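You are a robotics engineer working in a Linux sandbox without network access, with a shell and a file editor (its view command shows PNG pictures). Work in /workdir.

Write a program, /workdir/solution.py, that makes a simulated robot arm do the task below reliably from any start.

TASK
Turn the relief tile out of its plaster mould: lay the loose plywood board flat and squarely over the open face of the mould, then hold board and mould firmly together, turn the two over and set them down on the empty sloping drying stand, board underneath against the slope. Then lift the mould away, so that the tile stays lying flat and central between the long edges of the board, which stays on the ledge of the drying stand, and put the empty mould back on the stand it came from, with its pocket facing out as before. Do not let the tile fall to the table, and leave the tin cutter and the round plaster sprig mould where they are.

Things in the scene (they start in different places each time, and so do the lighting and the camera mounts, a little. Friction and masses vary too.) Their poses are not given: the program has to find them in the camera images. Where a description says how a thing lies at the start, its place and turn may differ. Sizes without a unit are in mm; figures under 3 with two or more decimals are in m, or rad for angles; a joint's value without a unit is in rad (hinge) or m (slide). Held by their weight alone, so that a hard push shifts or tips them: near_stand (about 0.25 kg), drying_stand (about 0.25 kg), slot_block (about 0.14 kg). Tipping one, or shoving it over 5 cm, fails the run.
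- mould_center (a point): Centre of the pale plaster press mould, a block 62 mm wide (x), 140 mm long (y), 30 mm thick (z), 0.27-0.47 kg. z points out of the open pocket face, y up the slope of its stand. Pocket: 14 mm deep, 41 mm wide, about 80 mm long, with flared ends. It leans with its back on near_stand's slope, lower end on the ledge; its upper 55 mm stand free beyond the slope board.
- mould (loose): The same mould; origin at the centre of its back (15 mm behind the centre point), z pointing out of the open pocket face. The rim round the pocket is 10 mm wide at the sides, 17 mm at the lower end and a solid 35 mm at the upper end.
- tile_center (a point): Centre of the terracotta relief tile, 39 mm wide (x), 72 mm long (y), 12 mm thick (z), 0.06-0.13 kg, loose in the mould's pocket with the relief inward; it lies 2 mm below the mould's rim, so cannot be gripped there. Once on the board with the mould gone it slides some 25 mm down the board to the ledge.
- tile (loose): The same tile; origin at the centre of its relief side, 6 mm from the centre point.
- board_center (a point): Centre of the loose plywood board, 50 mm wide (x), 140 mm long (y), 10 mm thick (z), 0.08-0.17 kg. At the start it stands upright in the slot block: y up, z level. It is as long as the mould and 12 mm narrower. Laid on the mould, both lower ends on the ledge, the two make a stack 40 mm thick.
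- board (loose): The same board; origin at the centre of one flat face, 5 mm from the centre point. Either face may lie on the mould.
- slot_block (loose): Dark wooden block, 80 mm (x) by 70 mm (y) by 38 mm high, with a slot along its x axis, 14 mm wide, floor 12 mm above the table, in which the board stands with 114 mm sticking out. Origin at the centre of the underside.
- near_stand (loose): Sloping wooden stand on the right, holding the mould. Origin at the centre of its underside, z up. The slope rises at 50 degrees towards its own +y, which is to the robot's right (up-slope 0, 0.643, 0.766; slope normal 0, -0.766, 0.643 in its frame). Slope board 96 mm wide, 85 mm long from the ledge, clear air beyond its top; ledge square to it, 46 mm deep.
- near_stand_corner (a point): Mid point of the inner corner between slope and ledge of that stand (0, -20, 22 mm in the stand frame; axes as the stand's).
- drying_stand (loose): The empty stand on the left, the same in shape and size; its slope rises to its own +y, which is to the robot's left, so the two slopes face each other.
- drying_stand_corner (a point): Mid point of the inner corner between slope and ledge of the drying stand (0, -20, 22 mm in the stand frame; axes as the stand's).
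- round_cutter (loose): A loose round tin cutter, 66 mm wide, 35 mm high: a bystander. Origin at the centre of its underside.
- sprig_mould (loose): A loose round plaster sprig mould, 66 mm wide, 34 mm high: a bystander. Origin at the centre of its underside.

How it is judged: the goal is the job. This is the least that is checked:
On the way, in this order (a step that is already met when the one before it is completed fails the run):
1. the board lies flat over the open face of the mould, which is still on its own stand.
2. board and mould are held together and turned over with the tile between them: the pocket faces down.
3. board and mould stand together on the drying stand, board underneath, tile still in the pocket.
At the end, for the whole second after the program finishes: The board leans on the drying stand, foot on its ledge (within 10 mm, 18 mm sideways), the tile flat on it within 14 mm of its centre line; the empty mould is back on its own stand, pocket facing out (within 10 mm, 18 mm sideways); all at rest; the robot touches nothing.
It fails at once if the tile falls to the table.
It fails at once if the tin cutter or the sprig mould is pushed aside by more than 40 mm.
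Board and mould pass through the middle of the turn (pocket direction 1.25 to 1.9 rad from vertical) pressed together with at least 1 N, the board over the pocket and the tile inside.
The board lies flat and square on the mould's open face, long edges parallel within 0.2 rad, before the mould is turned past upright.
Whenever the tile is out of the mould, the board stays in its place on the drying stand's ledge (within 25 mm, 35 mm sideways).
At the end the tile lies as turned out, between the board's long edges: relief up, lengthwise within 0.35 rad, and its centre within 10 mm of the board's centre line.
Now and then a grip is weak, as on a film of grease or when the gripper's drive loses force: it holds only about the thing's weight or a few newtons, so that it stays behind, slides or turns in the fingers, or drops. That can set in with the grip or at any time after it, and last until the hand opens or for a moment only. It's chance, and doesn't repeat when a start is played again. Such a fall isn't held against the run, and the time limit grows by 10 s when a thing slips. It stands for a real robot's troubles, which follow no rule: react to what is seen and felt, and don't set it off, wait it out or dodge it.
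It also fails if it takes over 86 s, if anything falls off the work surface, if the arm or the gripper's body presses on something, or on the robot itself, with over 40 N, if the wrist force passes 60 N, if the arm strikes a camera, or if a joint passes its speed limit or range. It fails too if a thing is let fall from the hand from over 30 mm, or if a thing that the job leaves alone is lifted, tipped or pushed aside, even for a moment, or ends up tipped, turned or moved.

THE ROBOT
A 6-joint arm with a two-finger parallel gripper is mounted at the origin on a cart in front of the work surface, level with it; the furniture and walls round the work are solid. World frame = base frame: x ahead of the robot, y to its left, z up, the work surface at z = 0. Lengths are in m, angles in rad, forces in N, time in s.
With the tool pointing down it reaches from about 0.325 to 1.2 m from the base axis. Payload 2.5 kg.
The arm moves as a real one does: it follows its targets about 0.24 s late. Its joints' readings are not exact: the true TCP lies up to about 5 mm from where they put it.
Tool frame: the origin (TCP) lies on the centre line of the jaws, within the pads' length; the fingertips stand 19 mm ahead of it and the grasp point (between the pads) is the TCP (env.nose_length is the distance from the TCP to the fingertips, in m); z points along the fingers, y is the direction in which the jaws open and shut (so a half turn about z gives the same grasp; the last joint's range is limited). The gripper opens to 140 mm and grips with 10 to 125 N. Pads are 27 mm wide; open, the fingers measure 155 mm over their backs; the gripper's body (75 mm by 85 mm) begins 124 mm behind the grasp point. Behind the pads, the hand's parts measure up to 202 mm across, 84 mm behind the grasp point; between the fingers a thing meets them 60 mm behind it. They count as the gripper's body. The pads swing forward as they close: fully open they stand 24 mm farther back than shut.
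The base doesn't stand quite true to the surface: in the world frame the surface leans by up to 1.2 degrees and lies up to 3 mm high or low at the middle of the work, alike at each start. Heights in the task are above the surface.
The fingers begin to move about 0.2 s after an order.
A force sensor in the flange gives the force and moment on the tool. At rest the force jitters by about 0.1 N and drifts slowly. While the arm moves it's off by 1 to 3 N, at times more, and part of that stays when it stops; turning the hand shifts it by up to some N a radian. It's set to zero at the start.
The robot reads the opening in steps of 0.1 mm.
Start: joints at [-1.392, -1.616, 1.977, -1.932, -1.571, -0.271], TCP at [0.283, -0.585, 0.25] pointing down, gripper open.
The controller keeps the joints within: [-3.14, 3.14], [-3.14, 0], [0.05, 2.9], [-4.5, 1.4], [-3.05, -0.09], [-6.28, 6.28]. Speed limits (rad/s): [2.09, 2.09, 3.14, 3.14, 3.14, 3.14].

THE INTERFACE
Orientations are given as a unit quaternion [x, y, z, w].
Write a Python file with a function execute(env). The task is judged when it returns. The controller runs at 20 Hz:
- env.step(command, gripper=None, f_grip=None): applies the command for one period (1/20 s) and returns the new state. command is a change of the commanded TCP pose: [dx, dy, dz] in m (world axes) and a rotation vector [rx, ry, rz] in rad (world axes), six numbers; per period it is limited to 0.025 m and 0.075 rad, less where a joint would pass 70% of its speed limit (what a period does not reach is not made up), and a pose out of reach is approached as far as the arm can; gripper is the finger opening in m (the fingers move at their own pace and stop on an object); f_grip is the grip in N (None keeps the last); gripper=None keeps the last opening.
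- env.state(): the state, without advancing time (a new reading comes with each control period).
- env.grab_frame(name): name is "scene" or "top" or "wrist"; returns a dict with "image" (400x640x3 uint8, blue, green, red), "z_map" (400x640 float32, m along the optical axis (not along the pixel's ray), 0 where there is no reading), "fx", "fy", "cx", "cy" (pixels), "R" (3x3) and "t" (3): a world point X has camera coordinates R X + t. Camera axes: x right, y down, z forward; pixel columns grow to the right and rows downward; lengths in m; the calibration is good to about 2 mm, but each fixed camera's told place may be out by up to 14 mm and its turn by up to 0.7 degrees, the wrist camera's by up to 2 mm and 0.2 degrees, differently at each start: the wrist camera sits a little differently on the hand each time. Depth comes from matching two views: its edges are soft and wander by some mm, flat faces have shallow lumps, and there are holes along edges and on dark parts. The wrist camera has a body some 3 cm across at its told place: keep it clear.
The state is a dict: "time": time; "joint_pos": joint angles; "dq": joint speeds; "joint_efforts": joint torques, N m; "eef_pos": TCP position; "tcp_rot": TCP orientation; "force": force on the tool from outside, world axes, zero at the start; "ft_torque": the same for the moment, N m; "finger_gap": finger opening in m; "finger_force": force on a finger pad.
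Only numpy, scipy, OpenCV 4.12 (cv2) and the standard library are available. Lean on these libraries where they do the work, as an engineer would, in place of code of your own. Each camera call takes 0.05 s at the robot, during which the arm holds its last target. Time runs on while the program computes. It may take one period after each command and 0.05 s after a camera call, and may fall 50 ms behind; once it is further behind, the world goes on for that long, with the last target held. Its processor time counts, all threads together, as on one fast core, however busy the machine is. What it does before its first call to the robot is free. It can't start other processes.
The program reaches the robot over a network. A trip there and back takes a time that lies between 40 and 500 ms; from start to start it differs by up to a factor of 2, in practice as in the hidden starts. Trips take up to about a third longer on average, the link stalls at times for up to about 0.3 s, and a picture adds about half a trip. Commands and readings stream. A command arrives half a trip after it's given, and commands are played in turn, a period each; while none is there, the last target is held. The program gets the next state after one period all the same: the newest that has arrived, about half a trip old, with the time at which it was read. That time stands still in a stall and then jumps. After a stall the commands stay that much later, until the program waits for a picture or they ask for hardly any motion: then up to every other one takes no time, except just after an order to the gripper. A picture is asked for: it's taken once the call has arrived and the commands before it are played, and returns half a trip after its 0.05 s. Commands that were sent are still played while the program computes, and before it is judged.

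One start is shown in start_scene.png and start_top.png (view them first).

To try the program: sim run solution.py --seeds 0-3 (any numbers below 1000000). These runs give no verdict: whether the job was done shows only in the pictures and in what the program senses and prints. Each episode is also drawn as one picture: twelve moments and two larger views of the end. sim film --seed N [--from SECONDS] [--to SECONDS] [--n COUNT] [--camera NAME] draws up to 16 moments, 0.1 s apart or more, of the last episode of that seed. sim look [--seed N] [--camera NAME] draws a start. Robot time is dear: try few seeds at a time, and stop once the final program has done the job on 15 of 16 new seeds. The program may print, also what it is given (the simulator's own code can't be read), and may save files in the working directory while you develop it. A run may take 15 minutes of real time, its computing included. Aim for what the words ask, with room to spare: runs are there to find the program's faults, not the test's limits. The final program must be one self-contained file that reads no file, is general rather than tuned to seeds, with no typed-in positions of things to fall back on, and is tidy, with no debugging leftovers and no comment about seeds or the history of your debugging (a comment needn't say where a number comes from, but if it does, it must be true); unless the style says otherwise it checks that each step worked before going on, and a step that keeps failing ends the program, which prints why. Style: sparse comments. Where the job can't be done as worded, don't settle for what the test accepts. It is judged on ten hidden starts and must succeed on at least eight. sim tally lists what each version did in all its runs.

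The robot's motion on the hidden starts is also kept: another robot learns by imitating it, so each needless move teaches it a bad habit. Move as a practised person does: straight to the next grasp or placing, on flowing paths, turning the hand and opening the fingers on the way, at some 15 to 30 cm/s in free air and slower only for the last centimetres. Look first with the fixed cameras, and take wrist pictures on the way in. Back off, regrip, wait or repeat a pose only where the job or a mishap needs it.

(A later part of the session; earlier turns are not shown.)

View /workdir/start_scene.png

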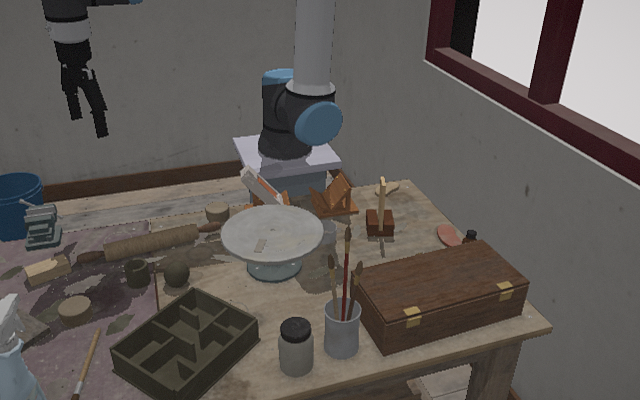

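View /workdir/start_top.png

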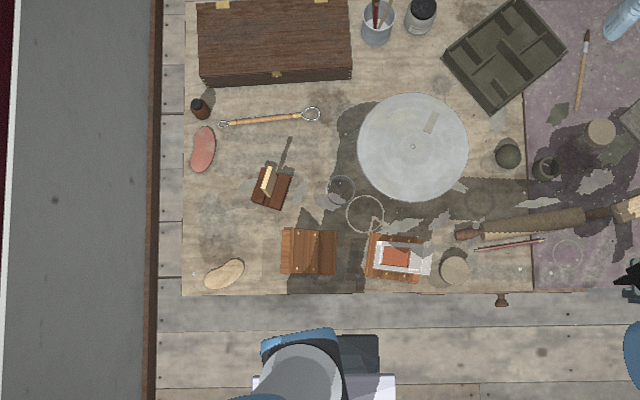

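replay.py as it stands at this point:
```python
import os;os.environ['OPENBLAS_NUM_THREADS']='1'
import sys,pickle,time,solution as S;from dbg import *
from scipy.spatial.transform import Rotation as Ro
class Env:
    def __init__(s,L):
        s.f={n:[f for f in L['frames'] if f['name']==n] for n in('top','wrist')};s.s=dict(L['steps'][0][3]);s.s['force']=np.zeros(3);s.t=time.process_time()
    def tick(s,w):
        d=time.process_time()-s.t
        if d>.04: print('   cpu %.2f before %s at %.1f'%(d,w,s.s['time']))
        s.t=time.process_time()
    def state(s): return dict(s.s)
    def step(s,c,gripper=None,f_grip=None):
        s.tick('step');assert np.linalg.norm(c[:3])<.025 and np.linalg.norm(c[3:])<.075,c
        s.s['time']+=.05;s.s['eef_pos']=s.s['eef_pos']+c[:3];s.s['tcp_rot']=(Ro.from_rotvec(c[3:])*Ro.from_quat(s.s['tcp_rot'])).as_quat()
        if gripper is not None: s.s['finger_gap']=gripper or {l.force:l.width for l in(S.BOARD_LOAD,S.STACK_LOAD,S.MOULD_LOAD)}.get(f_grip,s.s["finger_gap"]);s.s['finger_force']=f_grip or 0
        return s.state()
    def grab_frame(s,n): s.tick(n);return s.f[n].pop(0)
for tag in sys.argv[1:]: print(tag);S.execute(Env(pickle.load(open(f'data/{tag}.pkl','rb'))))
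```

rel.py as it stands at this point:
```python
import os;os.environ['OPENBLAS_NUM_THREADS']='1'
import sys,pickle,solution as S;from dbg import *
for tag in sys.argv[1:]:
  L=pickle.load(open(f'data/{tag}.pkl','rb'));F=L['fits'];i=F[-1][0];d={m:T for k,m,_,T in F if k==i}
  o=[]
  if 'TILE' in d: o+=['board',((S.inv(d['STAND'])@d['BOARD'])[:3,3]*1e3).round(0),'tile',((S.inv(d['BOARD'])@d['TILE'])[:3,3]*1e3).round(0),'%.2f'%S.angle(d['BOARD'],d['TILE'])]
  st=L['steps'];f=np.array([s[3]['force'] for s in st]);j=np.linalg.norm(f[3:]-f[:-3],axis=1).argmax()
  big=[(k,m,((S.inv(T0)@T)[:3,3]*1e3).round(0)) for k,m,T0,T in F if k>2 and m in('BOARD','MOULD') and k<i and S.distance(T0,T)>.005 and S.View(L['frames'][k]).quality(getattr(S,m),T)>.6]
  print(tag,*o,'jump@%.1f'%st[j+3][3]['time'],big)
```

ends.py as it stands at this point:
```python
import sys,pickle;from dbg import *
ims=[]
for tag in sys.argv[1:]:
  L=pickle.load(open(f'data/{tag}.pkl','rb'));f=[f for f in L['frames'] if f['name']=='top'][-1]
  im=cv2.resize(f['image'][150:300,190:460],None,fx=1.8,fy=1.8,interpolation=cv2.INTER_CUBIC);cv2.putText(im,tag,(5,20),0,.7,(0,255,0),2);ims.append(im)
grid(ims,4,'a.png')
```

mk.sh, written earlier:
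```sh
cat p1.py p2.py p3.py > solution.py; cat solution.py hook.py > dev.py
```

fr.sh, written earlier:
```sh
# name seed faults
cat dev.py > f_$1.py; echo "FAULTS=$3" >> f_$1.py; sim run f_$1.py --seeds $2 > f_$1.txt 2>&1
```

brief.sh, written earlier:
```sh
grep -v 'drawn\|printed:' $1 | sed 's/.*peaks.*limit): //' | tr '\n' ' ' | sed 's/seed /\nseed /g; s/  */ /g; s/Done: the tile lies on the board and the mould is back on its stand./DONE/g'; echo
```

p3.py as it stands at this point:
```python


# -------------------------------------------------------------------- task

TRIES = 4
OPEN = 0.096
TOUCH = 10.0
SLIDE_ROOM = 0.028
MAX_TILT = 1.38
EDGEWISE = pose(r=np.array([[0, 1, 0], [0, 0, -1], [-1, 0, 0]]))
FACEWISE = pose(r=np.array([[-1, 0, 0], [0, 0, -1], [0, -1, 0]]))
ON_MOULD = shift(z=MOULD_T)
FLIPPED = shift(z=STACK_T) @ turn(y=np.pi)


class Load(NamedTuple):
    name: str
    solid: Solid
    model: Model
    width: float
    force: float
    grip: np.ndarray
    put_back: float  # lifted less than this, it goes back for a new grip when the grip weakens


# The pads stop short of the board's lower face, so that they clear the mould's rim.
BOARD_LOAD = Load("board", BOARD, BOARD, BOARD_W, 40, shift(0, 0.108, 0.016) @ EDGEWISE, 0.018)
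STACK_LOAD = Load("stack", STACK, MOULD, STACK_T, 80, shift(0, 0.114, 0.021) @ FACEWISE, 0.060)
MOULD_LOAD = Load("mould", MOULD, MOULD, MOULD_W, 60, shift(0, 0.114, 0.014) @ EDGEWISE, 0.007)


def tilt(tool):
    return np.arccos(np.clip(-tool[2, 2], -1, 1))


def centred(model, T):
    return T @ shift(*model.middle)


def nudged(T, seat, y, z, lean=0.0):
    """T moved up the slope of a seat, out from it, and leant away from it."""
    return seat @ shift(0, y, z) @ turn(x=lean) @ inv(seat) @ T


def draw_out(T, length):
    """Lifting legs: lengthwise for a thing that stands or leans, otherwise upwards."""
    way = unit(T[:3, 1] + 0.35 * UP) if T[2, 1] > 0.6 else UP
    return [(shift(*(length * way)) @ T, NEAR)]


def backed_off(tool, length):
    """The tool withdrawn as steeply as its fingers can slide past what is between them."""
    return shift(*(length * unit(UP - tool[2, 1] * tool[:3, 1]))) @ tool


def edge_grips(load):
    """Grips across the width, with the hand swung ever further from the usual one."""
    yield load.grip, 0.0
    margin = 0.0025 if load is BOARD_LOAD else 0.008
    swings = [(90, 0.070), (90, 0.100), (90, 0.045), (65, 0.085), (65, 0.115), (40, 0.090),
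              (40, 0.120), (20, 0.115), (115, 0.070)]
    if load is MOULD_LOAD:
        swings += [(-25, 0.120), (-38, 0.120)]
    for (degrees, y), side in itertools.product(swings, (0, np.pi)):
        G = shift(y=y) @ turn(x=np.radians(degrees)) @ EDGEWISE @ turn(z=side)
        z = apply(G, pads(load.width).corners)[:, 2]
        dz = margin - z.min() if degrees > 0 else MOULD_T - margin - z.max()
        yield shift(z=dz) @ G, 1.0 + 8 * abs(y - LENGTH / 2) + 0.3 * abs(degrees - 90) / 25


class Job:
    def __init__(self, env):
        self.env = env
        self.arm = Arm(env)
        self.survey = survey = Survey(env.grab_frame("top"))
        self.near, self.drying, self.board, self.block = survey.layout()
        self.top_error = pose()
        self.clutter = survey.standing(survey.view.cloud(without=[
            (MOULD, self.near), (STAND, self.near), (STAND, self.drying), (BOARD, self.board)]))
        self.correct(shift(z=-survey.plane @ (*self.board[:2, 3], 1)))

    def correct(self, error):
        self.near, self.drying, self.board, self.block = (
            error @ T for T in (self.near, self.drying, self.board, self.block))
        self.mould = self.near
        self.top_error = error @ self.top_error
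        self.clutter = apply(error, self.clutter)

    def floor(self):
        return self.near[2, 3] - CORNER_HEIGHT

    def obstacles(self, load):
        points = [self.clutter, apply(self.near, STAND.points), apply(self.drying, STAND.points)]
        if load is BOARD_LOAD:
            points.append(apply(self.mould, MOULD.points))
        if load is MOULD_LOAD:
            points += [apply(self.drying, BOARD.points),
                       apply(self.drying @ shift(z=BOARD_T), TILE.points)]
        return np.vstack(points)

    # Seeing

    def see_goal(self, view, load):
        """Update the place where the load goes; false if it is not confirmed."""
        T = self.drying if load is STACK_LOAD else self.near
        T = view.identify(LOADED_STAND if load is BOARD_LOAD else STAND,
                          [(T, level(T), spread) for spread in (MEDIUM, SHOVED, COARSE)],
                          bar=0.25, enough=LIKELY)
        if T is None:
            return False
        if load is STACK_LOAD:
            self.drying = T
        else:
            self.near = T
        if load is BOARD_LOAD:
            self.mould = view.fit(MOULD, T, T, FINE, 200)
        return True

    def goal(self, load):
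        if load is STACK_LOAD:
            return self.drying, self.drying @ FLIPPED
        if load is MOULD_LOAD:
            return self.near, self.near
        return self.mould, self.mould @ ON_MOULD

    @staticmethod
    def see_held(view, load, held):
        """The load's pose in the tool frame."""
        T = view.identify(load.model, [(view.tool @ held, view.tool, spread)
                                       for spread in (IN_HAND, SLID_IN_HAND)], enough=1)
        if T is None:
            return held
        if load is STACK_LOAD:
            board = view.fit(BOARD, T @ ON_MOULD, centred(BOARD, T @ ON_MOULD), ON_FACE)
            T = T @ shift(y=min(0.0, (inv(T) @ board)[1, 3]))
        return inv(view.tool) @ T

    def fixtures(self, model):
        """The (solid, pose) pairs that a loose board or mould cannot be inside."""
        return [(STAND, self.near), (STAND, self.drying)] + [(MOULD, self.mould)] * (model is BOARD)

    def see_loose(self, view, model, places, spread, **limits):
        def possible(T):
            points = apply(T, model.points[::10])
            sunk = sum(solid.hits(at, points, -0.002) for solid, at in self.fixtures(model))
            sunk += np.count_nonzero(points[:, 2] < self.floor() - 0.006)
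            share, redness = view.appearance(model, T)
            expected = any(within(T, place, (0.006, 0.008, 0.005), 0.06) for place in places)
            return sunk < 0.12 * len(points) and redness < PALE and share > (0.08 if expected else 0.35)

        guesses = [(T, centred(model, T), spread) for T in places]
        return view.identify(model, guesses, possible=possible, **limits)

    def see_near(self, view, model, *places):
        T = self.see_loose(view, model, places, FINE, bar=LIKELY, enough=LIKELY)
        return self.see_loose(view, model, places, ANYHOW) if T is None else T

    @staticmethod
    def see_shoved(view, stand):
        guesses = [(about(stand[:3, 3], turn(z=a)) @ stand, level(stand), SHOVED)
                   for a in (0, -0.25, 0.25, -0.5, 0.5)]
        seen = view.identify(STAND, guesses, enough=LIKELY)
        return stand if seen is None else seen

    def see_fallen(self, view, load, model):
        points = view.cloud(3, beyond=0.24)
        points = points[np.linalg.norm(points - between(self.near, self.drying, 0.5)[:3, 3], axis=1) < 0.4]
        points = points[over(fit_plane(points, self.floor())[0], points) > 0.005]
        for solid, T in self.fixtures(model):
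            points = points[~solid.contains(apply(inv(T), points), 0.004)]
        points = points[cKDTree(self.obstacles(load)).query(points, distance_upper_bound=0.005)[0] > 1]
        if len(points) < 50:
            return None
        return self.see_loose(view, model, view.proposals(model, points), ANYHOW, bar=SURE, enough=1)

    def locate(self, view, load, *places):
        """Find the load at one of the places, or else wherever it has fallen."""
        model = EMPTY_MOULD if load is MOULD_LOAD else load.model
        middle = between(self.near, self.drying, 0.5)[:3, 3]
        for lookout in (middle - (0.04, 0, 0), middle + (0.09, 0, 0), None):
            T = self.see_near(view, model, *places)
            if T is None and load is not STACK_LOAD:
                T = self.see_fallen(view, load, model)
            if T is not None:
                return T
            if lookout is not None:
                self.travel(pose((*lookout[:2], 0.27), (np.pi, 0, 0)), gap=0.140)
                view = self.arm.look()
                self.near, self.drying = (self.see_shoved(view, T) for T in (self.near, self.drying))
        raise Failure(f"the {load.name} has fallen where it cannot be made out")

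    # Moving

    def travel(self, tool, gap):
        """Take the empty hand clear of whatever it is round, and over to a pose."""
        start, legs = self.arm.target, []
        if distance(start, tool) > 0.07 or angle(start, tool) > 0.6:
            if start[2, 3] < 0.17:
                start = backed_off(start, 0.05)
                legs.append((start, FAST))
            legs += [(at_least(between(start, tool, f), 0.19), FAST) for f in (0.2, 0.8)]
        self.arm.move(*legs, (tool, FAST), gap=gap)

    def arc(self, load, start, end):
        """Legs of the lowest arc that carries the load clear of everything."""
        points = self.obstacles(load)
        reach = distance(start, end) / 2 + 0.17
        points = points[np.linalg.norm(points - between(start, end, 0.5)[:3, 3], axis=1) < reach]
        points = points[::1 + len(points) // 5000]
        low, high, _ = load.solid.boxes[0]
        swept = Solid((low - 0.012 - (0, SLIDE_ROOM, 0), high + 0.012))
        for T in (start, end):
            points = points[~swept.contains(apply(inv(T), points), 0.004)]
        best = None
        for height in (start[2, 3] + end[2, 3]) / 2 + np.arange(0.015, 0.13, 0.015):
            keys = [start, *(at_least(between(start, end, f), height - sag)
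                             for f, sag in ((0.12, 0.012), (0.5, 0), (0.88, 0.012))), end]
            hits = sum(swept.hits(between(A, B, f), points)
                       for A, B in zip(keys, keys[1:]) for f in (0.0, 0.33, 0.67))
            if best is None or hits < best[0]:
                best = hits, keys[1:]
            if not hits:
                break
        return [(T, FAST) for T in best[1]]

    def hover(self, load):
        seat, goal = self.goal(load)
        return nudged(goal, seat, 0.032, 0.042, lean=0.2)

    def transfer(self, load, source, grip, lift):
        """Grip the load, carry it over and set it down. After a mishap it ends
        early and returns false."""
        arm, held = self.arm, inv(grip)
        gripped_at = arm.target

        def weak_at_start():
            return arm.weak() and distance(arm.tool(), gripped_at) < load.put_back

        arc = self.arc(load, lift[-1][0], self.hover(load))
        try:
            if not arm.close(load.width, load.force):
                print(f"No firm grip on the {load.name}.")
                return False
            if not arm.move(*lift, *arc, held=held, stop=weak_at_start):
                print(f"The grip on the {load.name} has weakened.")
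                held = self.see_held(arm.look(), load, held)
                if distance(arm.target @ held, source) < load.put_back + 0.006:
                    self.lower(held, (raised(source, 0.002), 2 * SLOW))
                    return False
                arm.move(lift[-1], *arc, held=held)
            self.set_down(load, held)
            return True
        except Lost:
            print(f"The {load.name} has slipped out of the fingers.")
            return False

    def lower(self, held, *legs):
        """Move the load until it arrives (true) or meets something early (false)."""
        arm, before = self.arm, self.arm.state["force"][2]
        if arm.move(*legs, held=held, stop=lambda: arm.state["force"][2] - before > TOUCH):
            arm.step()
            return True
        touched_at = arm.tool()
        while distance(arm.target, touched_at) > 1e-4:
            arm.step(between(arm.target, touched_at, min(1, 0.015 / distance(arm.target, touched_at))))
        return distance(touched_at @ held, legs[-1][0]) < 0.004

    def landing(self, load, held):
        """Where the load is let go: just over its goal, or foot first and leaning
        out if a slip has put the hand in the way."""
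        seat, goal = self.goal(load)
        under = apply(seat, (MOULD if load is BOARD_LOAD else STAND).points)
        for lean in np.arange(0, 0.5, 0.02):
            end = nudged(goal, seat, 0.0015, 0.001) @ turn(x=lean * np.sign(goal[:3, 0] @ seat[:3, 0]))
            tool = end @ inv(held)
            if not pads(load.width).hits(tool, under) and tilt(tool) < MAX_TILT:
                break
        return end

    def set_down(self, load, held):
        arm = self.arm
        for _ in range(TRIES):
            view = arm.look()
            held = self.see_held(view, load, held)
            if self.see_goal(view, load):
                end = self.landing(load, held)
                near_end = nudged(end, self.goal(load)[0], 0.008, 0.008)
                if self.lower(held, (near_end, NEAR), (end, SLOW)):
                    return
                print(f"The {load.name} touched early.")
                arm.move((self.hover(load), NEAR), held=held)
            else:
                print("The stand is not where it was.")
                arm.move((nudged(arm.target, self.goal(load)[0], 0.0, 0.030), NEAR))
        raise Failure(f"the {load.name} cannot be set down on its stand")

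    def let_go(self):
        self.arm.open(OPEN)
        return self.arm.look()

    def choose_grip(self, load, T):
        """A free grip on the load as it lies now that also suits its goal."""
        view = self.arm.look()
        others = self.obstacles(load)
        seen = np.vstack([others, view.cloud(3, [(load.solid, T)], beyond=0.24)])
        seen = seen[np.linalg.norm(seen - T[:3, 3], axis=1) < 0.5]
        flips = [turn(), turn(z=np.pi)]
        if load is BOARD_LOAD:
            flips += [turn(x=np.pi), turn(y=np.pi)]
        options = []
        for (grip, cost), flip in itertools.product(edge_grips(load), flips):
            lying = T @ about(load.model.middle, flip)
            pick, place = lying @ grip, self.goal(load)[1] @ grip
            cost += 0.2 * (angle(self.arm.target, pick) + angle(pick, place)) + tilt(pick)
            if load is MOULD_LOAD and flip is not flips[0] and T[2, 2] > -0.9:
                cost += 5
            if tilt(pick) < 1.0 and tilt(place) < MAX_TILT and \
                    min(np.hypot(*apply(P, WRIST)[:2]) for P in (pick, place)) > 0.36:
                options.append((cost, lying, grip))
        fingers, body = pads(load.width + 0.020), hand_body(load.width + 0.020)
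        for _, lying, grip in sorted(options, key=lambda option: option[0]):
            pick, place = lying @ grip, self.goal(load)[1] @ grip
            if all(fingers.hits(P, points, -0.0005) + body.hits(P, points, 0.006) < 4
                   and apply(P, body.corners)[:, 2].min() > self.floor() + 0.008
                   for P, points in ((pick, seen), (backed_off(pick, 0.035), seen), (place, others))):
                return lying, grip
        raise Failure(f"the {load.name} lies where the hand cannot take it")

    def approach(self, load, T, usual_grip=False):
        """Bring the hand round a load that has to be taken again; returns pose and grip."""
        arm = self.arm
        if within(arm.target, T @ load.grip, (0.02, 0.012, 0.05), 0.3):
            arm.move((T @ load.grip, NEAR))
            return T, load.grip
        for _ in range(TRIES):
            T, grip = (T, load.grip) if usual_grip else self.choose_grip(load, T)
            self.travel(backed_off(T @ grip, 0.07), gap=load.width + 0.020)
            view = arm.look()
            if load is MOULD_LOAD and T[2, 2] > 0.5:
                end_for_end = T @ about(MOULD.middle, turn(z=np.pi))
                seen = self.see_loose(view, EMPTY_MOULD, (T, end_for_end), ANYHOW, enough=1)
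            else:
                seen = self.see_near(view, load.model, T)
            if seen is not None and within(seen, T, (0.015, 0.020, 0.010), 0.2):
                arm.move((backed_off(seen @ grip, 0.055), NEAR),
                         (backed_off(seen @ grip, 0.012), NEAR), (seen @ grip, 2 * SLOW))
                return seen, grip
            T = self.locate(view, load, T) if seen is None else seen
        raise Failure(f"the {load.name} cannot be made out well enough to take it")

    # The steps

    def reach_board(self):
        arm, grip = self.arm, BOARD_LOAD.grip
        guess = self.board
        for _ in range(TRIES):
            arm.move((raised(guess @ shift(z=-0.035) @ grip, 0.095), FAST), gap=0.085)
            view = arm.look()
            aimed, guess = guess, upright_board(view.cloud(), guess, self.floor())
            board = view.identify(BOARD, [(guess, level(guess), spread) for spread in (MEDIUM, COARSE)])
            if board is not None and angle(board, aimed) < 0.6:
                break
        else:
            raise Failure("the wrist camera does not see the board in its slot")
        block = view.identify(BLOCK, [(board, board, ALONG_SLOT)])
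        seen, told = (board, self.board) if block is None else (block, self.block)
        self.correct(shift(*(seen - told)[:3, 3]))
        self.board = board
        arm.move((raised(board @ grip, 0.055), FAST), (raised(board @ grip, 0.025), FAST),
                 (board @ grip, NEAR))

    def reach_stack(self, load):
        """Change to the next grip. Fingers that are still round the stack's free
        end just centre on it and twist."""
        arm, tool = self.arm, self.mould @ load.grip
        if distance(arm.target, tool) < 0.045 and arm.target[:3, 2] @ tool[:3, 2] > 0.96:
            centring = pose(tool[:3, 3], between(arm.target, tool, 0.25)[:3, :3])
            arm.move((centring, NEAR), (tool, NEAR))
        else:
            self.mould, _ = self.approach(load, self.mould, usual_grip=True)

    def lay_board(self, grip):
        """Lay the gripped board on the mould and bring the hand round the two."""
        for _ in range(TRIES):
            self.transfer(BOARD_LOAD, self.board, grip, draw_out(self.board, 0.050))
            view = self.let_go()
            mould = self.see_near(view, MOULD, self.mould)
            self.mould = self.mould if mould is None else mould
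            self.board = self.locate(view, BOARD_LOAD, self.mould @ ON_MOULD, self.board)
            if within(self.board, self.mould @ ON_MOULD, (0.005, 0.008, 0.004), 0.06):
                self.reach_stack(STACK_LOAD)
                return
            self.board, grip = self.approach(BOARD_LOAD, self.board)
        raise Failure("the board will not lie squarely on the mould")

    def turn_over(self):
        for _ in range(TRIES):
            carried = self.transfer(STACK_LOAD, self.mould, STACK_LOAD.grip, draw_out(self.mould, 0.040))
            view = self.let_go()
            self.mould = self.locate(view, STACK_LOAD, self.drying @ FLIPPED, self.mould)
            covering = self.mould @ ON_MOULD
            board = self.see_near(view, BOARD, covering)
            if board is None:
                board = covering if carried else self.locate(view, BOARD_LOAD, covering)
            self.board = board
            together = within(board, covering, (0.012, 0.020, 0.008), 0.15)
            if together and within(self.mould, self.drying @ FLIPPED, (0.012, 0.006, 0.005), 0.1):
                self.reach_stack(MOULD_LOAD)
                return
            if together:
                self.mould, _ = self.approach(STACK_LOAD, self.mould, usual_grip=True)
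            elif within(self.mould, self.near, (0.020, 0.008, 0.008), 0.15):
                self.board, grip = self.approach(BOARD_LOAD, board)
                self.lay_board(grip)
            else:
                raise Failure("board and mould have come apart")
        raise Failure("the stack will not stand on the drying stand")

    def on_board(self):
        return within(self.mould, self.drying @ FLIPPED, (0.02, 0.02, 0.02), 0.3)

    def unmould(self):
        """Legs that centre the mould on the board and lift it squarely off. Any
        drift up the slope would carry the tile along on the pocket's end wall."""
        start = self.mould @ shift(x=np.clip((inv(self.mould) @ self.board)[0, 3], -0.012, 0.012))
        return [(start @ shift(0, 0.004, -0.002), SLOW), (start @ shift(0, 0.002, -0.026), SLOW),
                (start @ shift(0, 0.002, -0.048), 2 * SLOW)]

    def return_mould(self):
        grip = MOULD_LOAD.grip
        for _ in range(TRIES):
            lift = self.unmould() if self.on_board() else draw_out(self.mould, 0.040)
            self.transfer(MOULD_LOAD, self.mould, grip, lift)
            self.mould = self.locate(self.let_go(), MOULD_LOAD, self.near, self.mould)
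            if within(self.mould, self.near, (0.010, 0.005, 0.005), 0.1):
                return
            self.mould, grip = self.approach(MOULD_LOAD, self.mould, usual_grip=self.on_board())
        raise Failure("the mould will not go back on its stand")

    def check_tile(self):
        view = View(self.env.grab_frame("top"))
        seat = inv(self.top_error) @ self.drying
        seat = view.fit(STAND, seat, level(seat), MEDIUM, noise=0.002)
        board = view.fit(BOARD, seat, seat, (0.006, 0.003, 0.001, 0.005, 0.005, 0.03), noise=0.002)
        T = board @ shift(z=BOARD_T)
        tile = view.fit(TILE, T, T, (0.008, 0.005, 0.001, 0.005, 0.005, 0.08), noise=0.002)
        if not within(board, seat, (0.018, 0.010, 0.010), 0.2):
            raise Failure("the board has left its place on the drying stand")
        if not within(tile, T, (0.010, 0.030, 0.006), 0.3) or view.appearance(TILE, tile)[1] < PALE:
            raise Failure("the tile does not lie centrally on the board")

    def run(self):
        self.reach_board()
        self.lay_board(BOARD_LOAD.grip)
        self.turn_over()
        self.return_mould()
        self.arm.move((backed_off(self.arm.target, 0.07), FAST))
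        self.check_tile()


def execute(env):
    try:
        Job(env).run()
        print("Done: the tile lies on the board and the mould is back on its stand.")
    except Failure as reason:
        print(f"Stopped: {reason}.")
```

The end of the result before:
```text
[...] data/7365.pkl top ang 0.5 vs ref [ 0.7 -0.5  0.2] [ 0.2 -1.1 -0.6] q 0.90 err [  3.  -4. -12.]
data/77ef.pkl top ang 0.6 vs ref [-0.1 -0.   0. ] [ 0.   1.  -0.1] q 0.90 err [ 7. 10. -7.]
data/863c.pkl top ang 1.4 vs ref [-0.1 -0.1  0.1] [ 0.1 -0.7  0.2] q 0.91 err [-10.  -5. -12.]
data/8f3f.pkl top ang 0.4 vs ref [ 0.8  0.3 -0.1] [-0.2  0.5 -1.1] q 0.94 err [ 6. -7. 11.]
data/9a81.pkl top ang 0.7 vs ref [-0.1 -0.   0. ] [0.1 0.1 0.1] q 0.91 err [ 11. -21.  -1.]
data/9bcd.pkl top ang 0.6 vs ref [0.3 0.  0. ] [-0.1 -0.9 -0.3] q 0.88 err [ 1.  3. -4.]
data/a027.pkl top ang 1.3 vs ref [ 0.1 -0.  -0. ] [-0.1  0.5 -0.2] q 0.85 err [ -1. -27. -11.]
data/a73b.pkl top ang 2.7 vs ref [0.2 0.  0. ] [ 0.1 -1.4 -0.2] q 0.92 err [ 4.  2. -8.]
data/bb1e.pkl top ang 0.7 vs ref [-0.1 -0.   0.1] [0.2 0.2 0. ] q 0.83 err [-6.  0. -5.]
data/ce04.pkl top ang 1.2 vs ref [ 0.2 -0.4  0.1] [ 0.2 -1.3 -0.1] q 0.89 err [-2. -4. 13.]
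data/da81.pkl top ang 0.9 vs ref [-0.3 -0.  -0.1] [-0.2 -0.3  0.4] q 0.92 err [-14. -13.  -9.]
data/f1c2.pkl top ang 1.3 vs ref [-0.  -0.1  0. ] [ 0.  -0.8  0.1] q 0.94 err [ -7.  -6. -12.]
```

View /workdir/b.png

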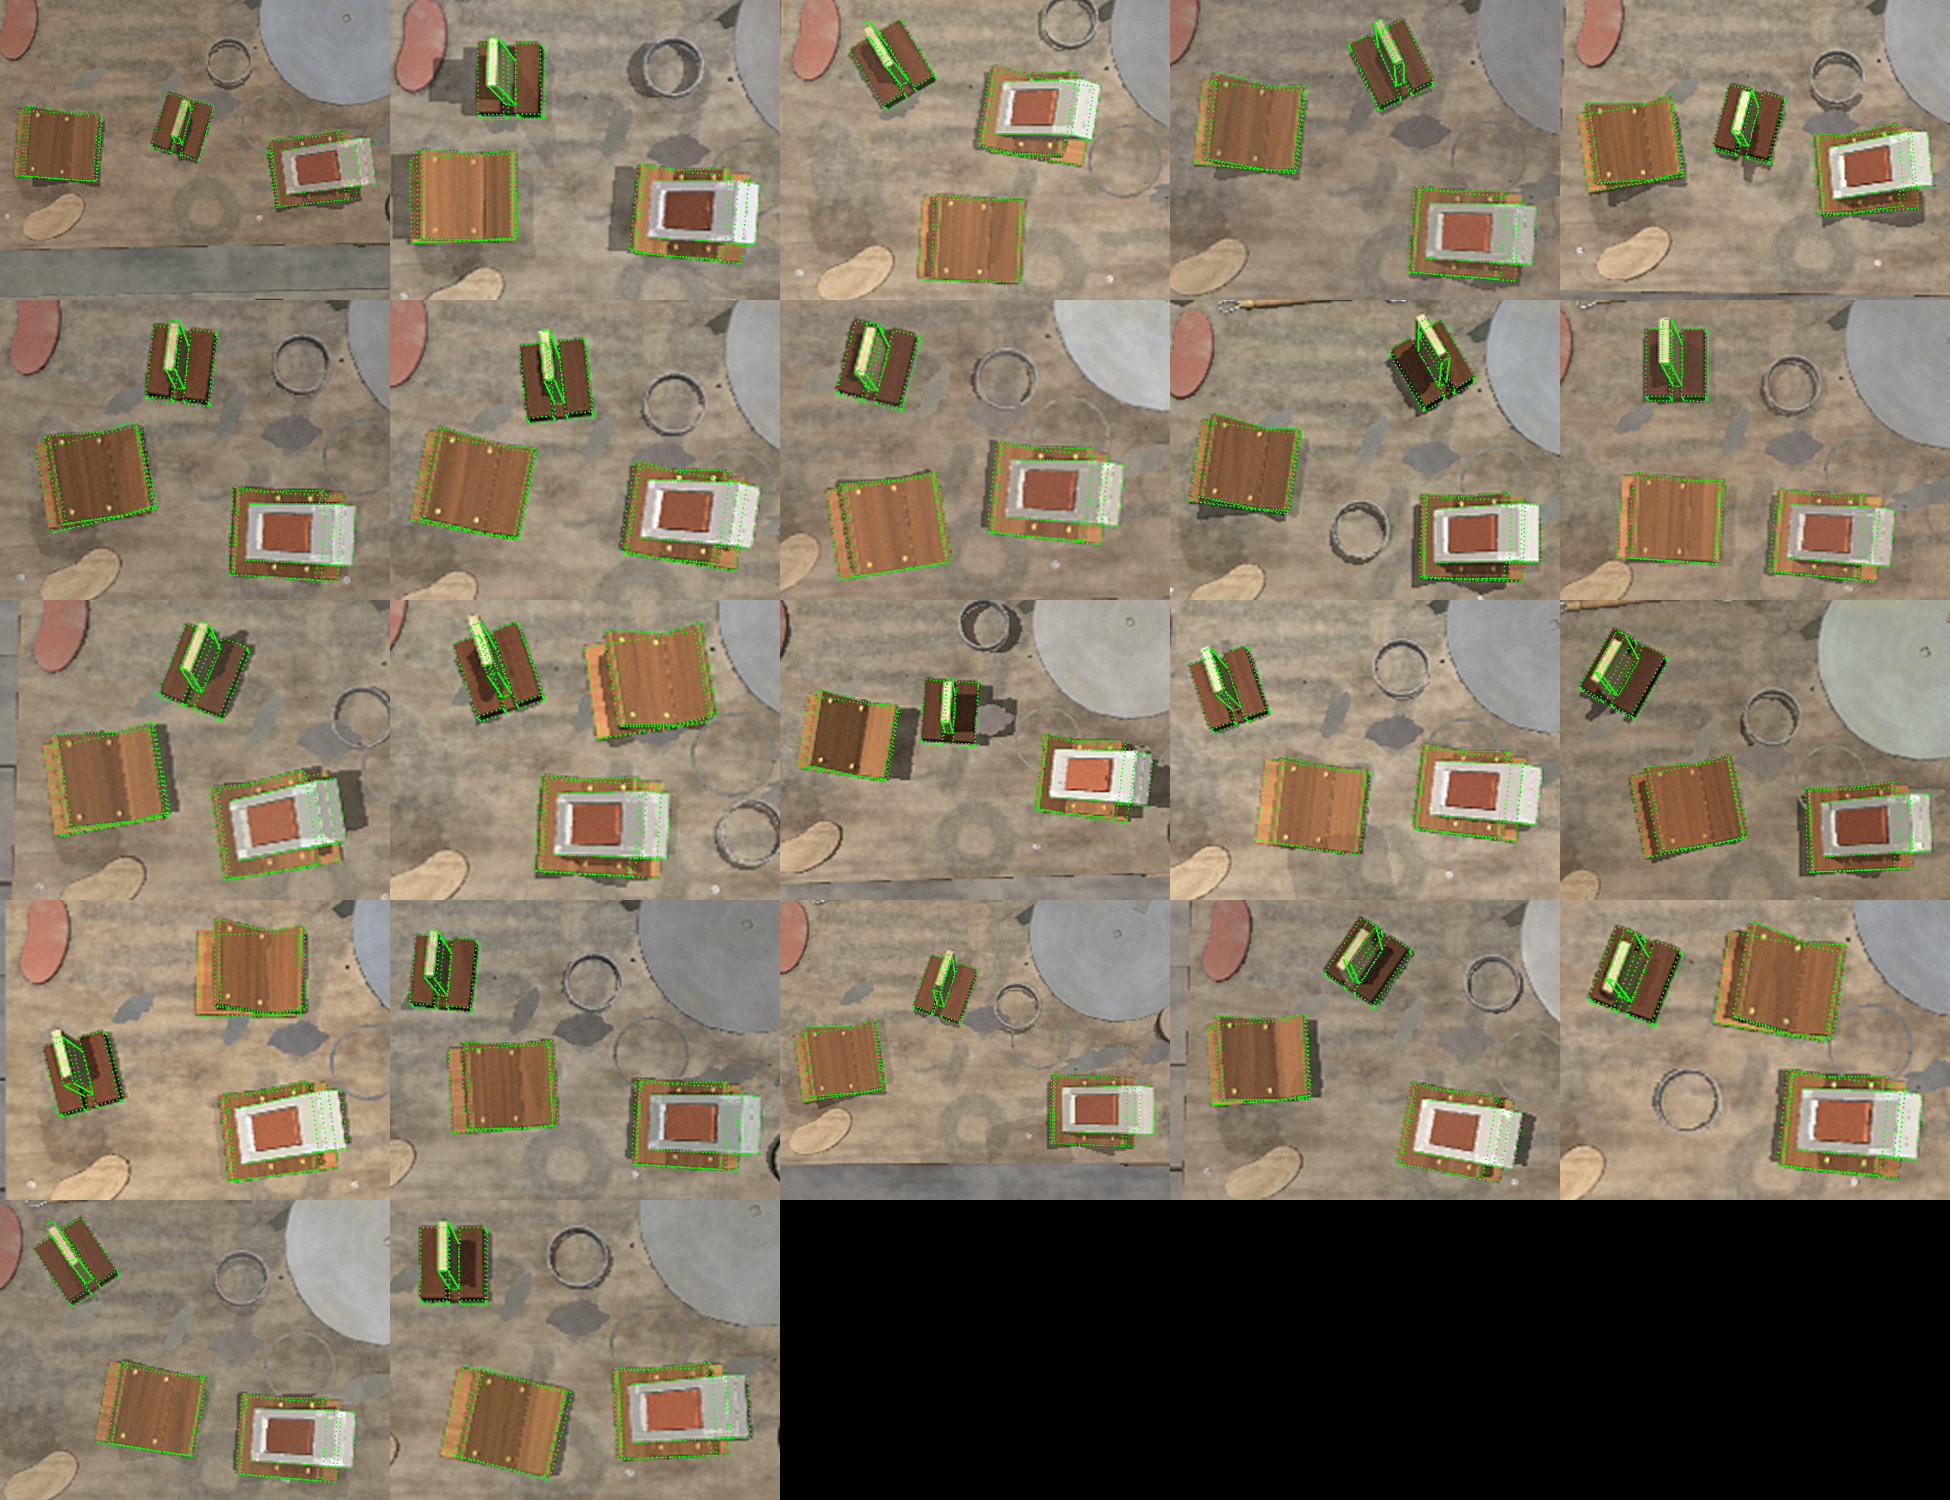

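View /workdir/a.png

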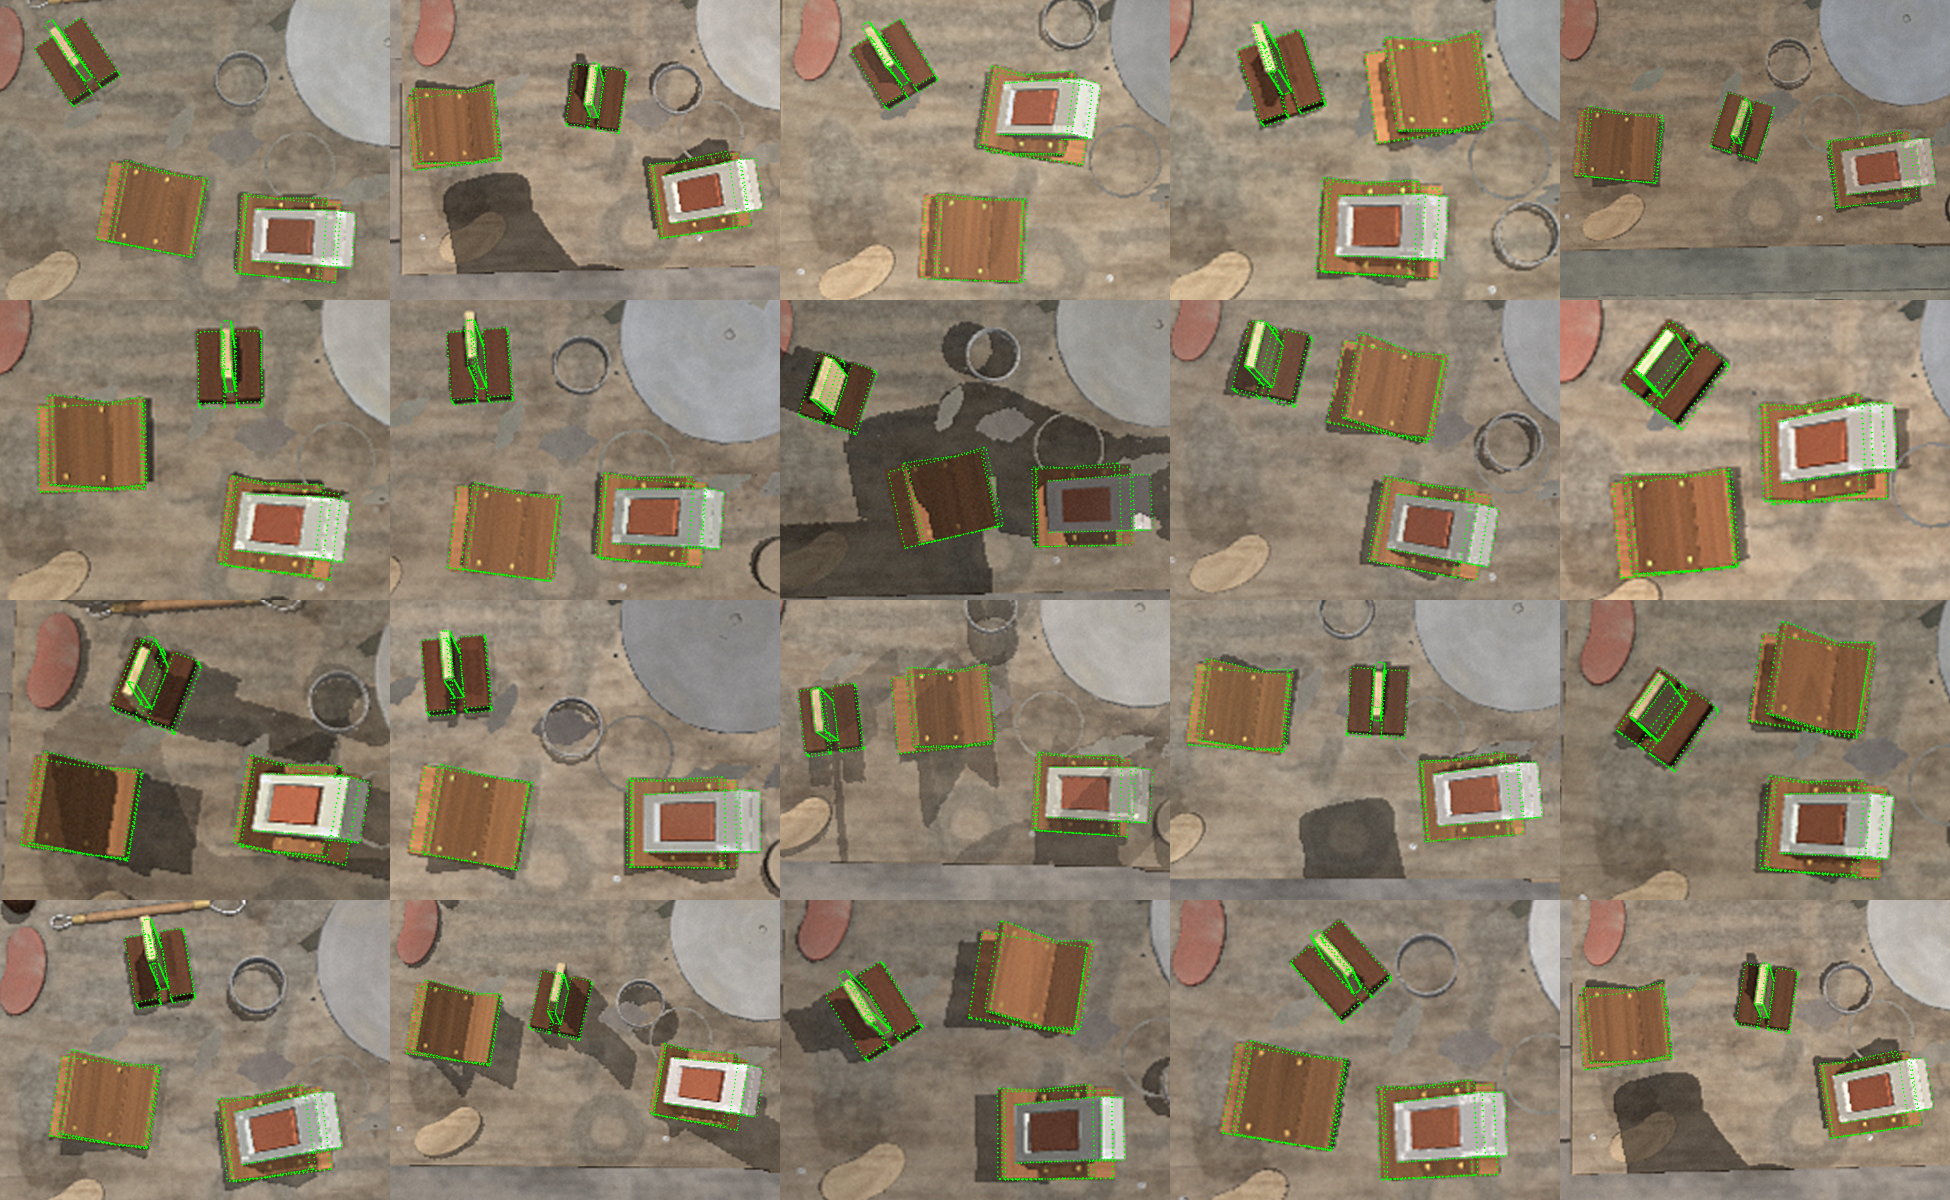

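```bash
cd /workdir; sed -i 's/< load.put_back + 0.006:/< load.put_back:/; s/@ EDGEWISE, 0.018)/@ EDGEWISE, 0.020)/; s/@ EDGEWISE, 0.007)/@ EDGEWISE, 0.008)/' p3.py; sh mk.sh;  python3 replay.py 6aaf 2>&1| grep -v cpu
sh fr.sh a 33 "{(80,1):('gap',4,30,.003),(60,1):('gap',26,14,.001)}" &
sh fr.sh b 20 "{(40,1):('gap',44,6,.003),(60,1):('gap',78,6,.003)}" &
sh fr.sh c 18 "{(80,1):('gap',62,6,.002)}" &
wait; cat f_[abc].txt > out.txt; sh brief.sh out.txt;  T=$(grep -o 'log ....' out.txt | cut -c5-); python3 rel.py $T; python3 ends.py $T; grep drawn out.txt
```

View /workdir/a.png

```text
6aaf
Done: the tile lies on the board and the mould is back on its stand.

seed 33: ran (36.69 s, 0.24 s of it while the program computed) {'wrist_N': 9.94, 'joint_speed': 0.42} inject 80 11.0917 The stack has slipped out of the fingers. inject 60 24.95 The mould has slipped out of the fingers. DONE log 2f5b 1 run 
seed 20: stopped at 30.82 s: the force at the wrist passed 60 N (30.82 s, 0.55 s of it while the program computed) {'wrist_N': 65.78, 'joint_speed': 0.51} inject 40 6.975 The board has slipped out of the fingers. inject 60 29.8167 The mould has slipped out of the fingers. ) ~~~~~~~~~~~~^^ File "/workdir/f_b.py", line 1036, in run self.return_mould() ~~~~~~~~~~~~~~~~~^^ File "/workdir/f_b.py", line 1014, in return_mould self.mould = self.locate(self.let_go(), MOULD_LOAD, self.near, self.mould) ~~~~~~~~~~~^^ File "/workdir/f_b.py", line 878, in let_go self.arm.open(OPEN) ~~~~~~~~~~~~~^^^^^^ File "/workdir/f_b.py", line 573, in open self.step() ~~~~~~~~~^^ File "/workdir/f_b.py", line 518, in step self.state = self.env.step(command, gripper=gap, f_grip=force) ~~~~~~~~~~~~~^^^^^^^^^^^^^^^^^^^^^^^^^^^^^^^^^^^^ File "/workdir/f_b.py", line 1058, in step r=env.step(c,gripper=gripper,f_grip=f_grip); log['steps'].append((c,gripper,f_grip,r)); return MASK(r) Over: ended log dd94 1 run 
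seed 18: ran (21.95 s, 0.13 s of it while the program computed) {'wrist_N': 39.58, 'joint_speed': 0.43} inject 80 13.3583 The stack touched early. The stack touched early. The stack touched early. The stack touched early. Stopped: the stack cannot be set down on its stand. log 8034 1 run 
2f5b board [ 3. -5.  1.] tile [-0.  7.  6.] 0.01 jump@17.8 [(5, 'MOULD', array([-3.,  4., -2.])), (10, 'MOULD', array([-0.,  7.,  0.])), (11, 'MOULD', array([ 0.,  1., -6.])), (11, 'MOULD', array([ 0.,  1., -6.]))]
dd94 jump@30.8 [(4, 'BOARD', array([ -6.,   0., -11.])), (4, 'BOARD', array([ -6.,   0., -12.])), (4, 'BOARD', array([-14.,  14.,   2.])), (4, 'BOARD', array([-12., -12.,  -2.])), (4, 'BOARD', array([-8.,  2.,  4.])), (4, 'BOARD', array([ -9., -13.,   2.])), (4, 'BOARD', array([-1., 17.,  2.])), (4, 'BOARD', array([ 6.,  3., -4.]))]
8034 jump@14.7 [(6, 'MOULD', array([  1., -35.,  -2.]))]
seed 33 drawn, picture: /workdir/pics/film_63_33.png
seed 20 drawn, picture: /workdir/pics/film_64_20.png
seed 18 drawn, picture: /workdir/pics/film_62_18.png
```

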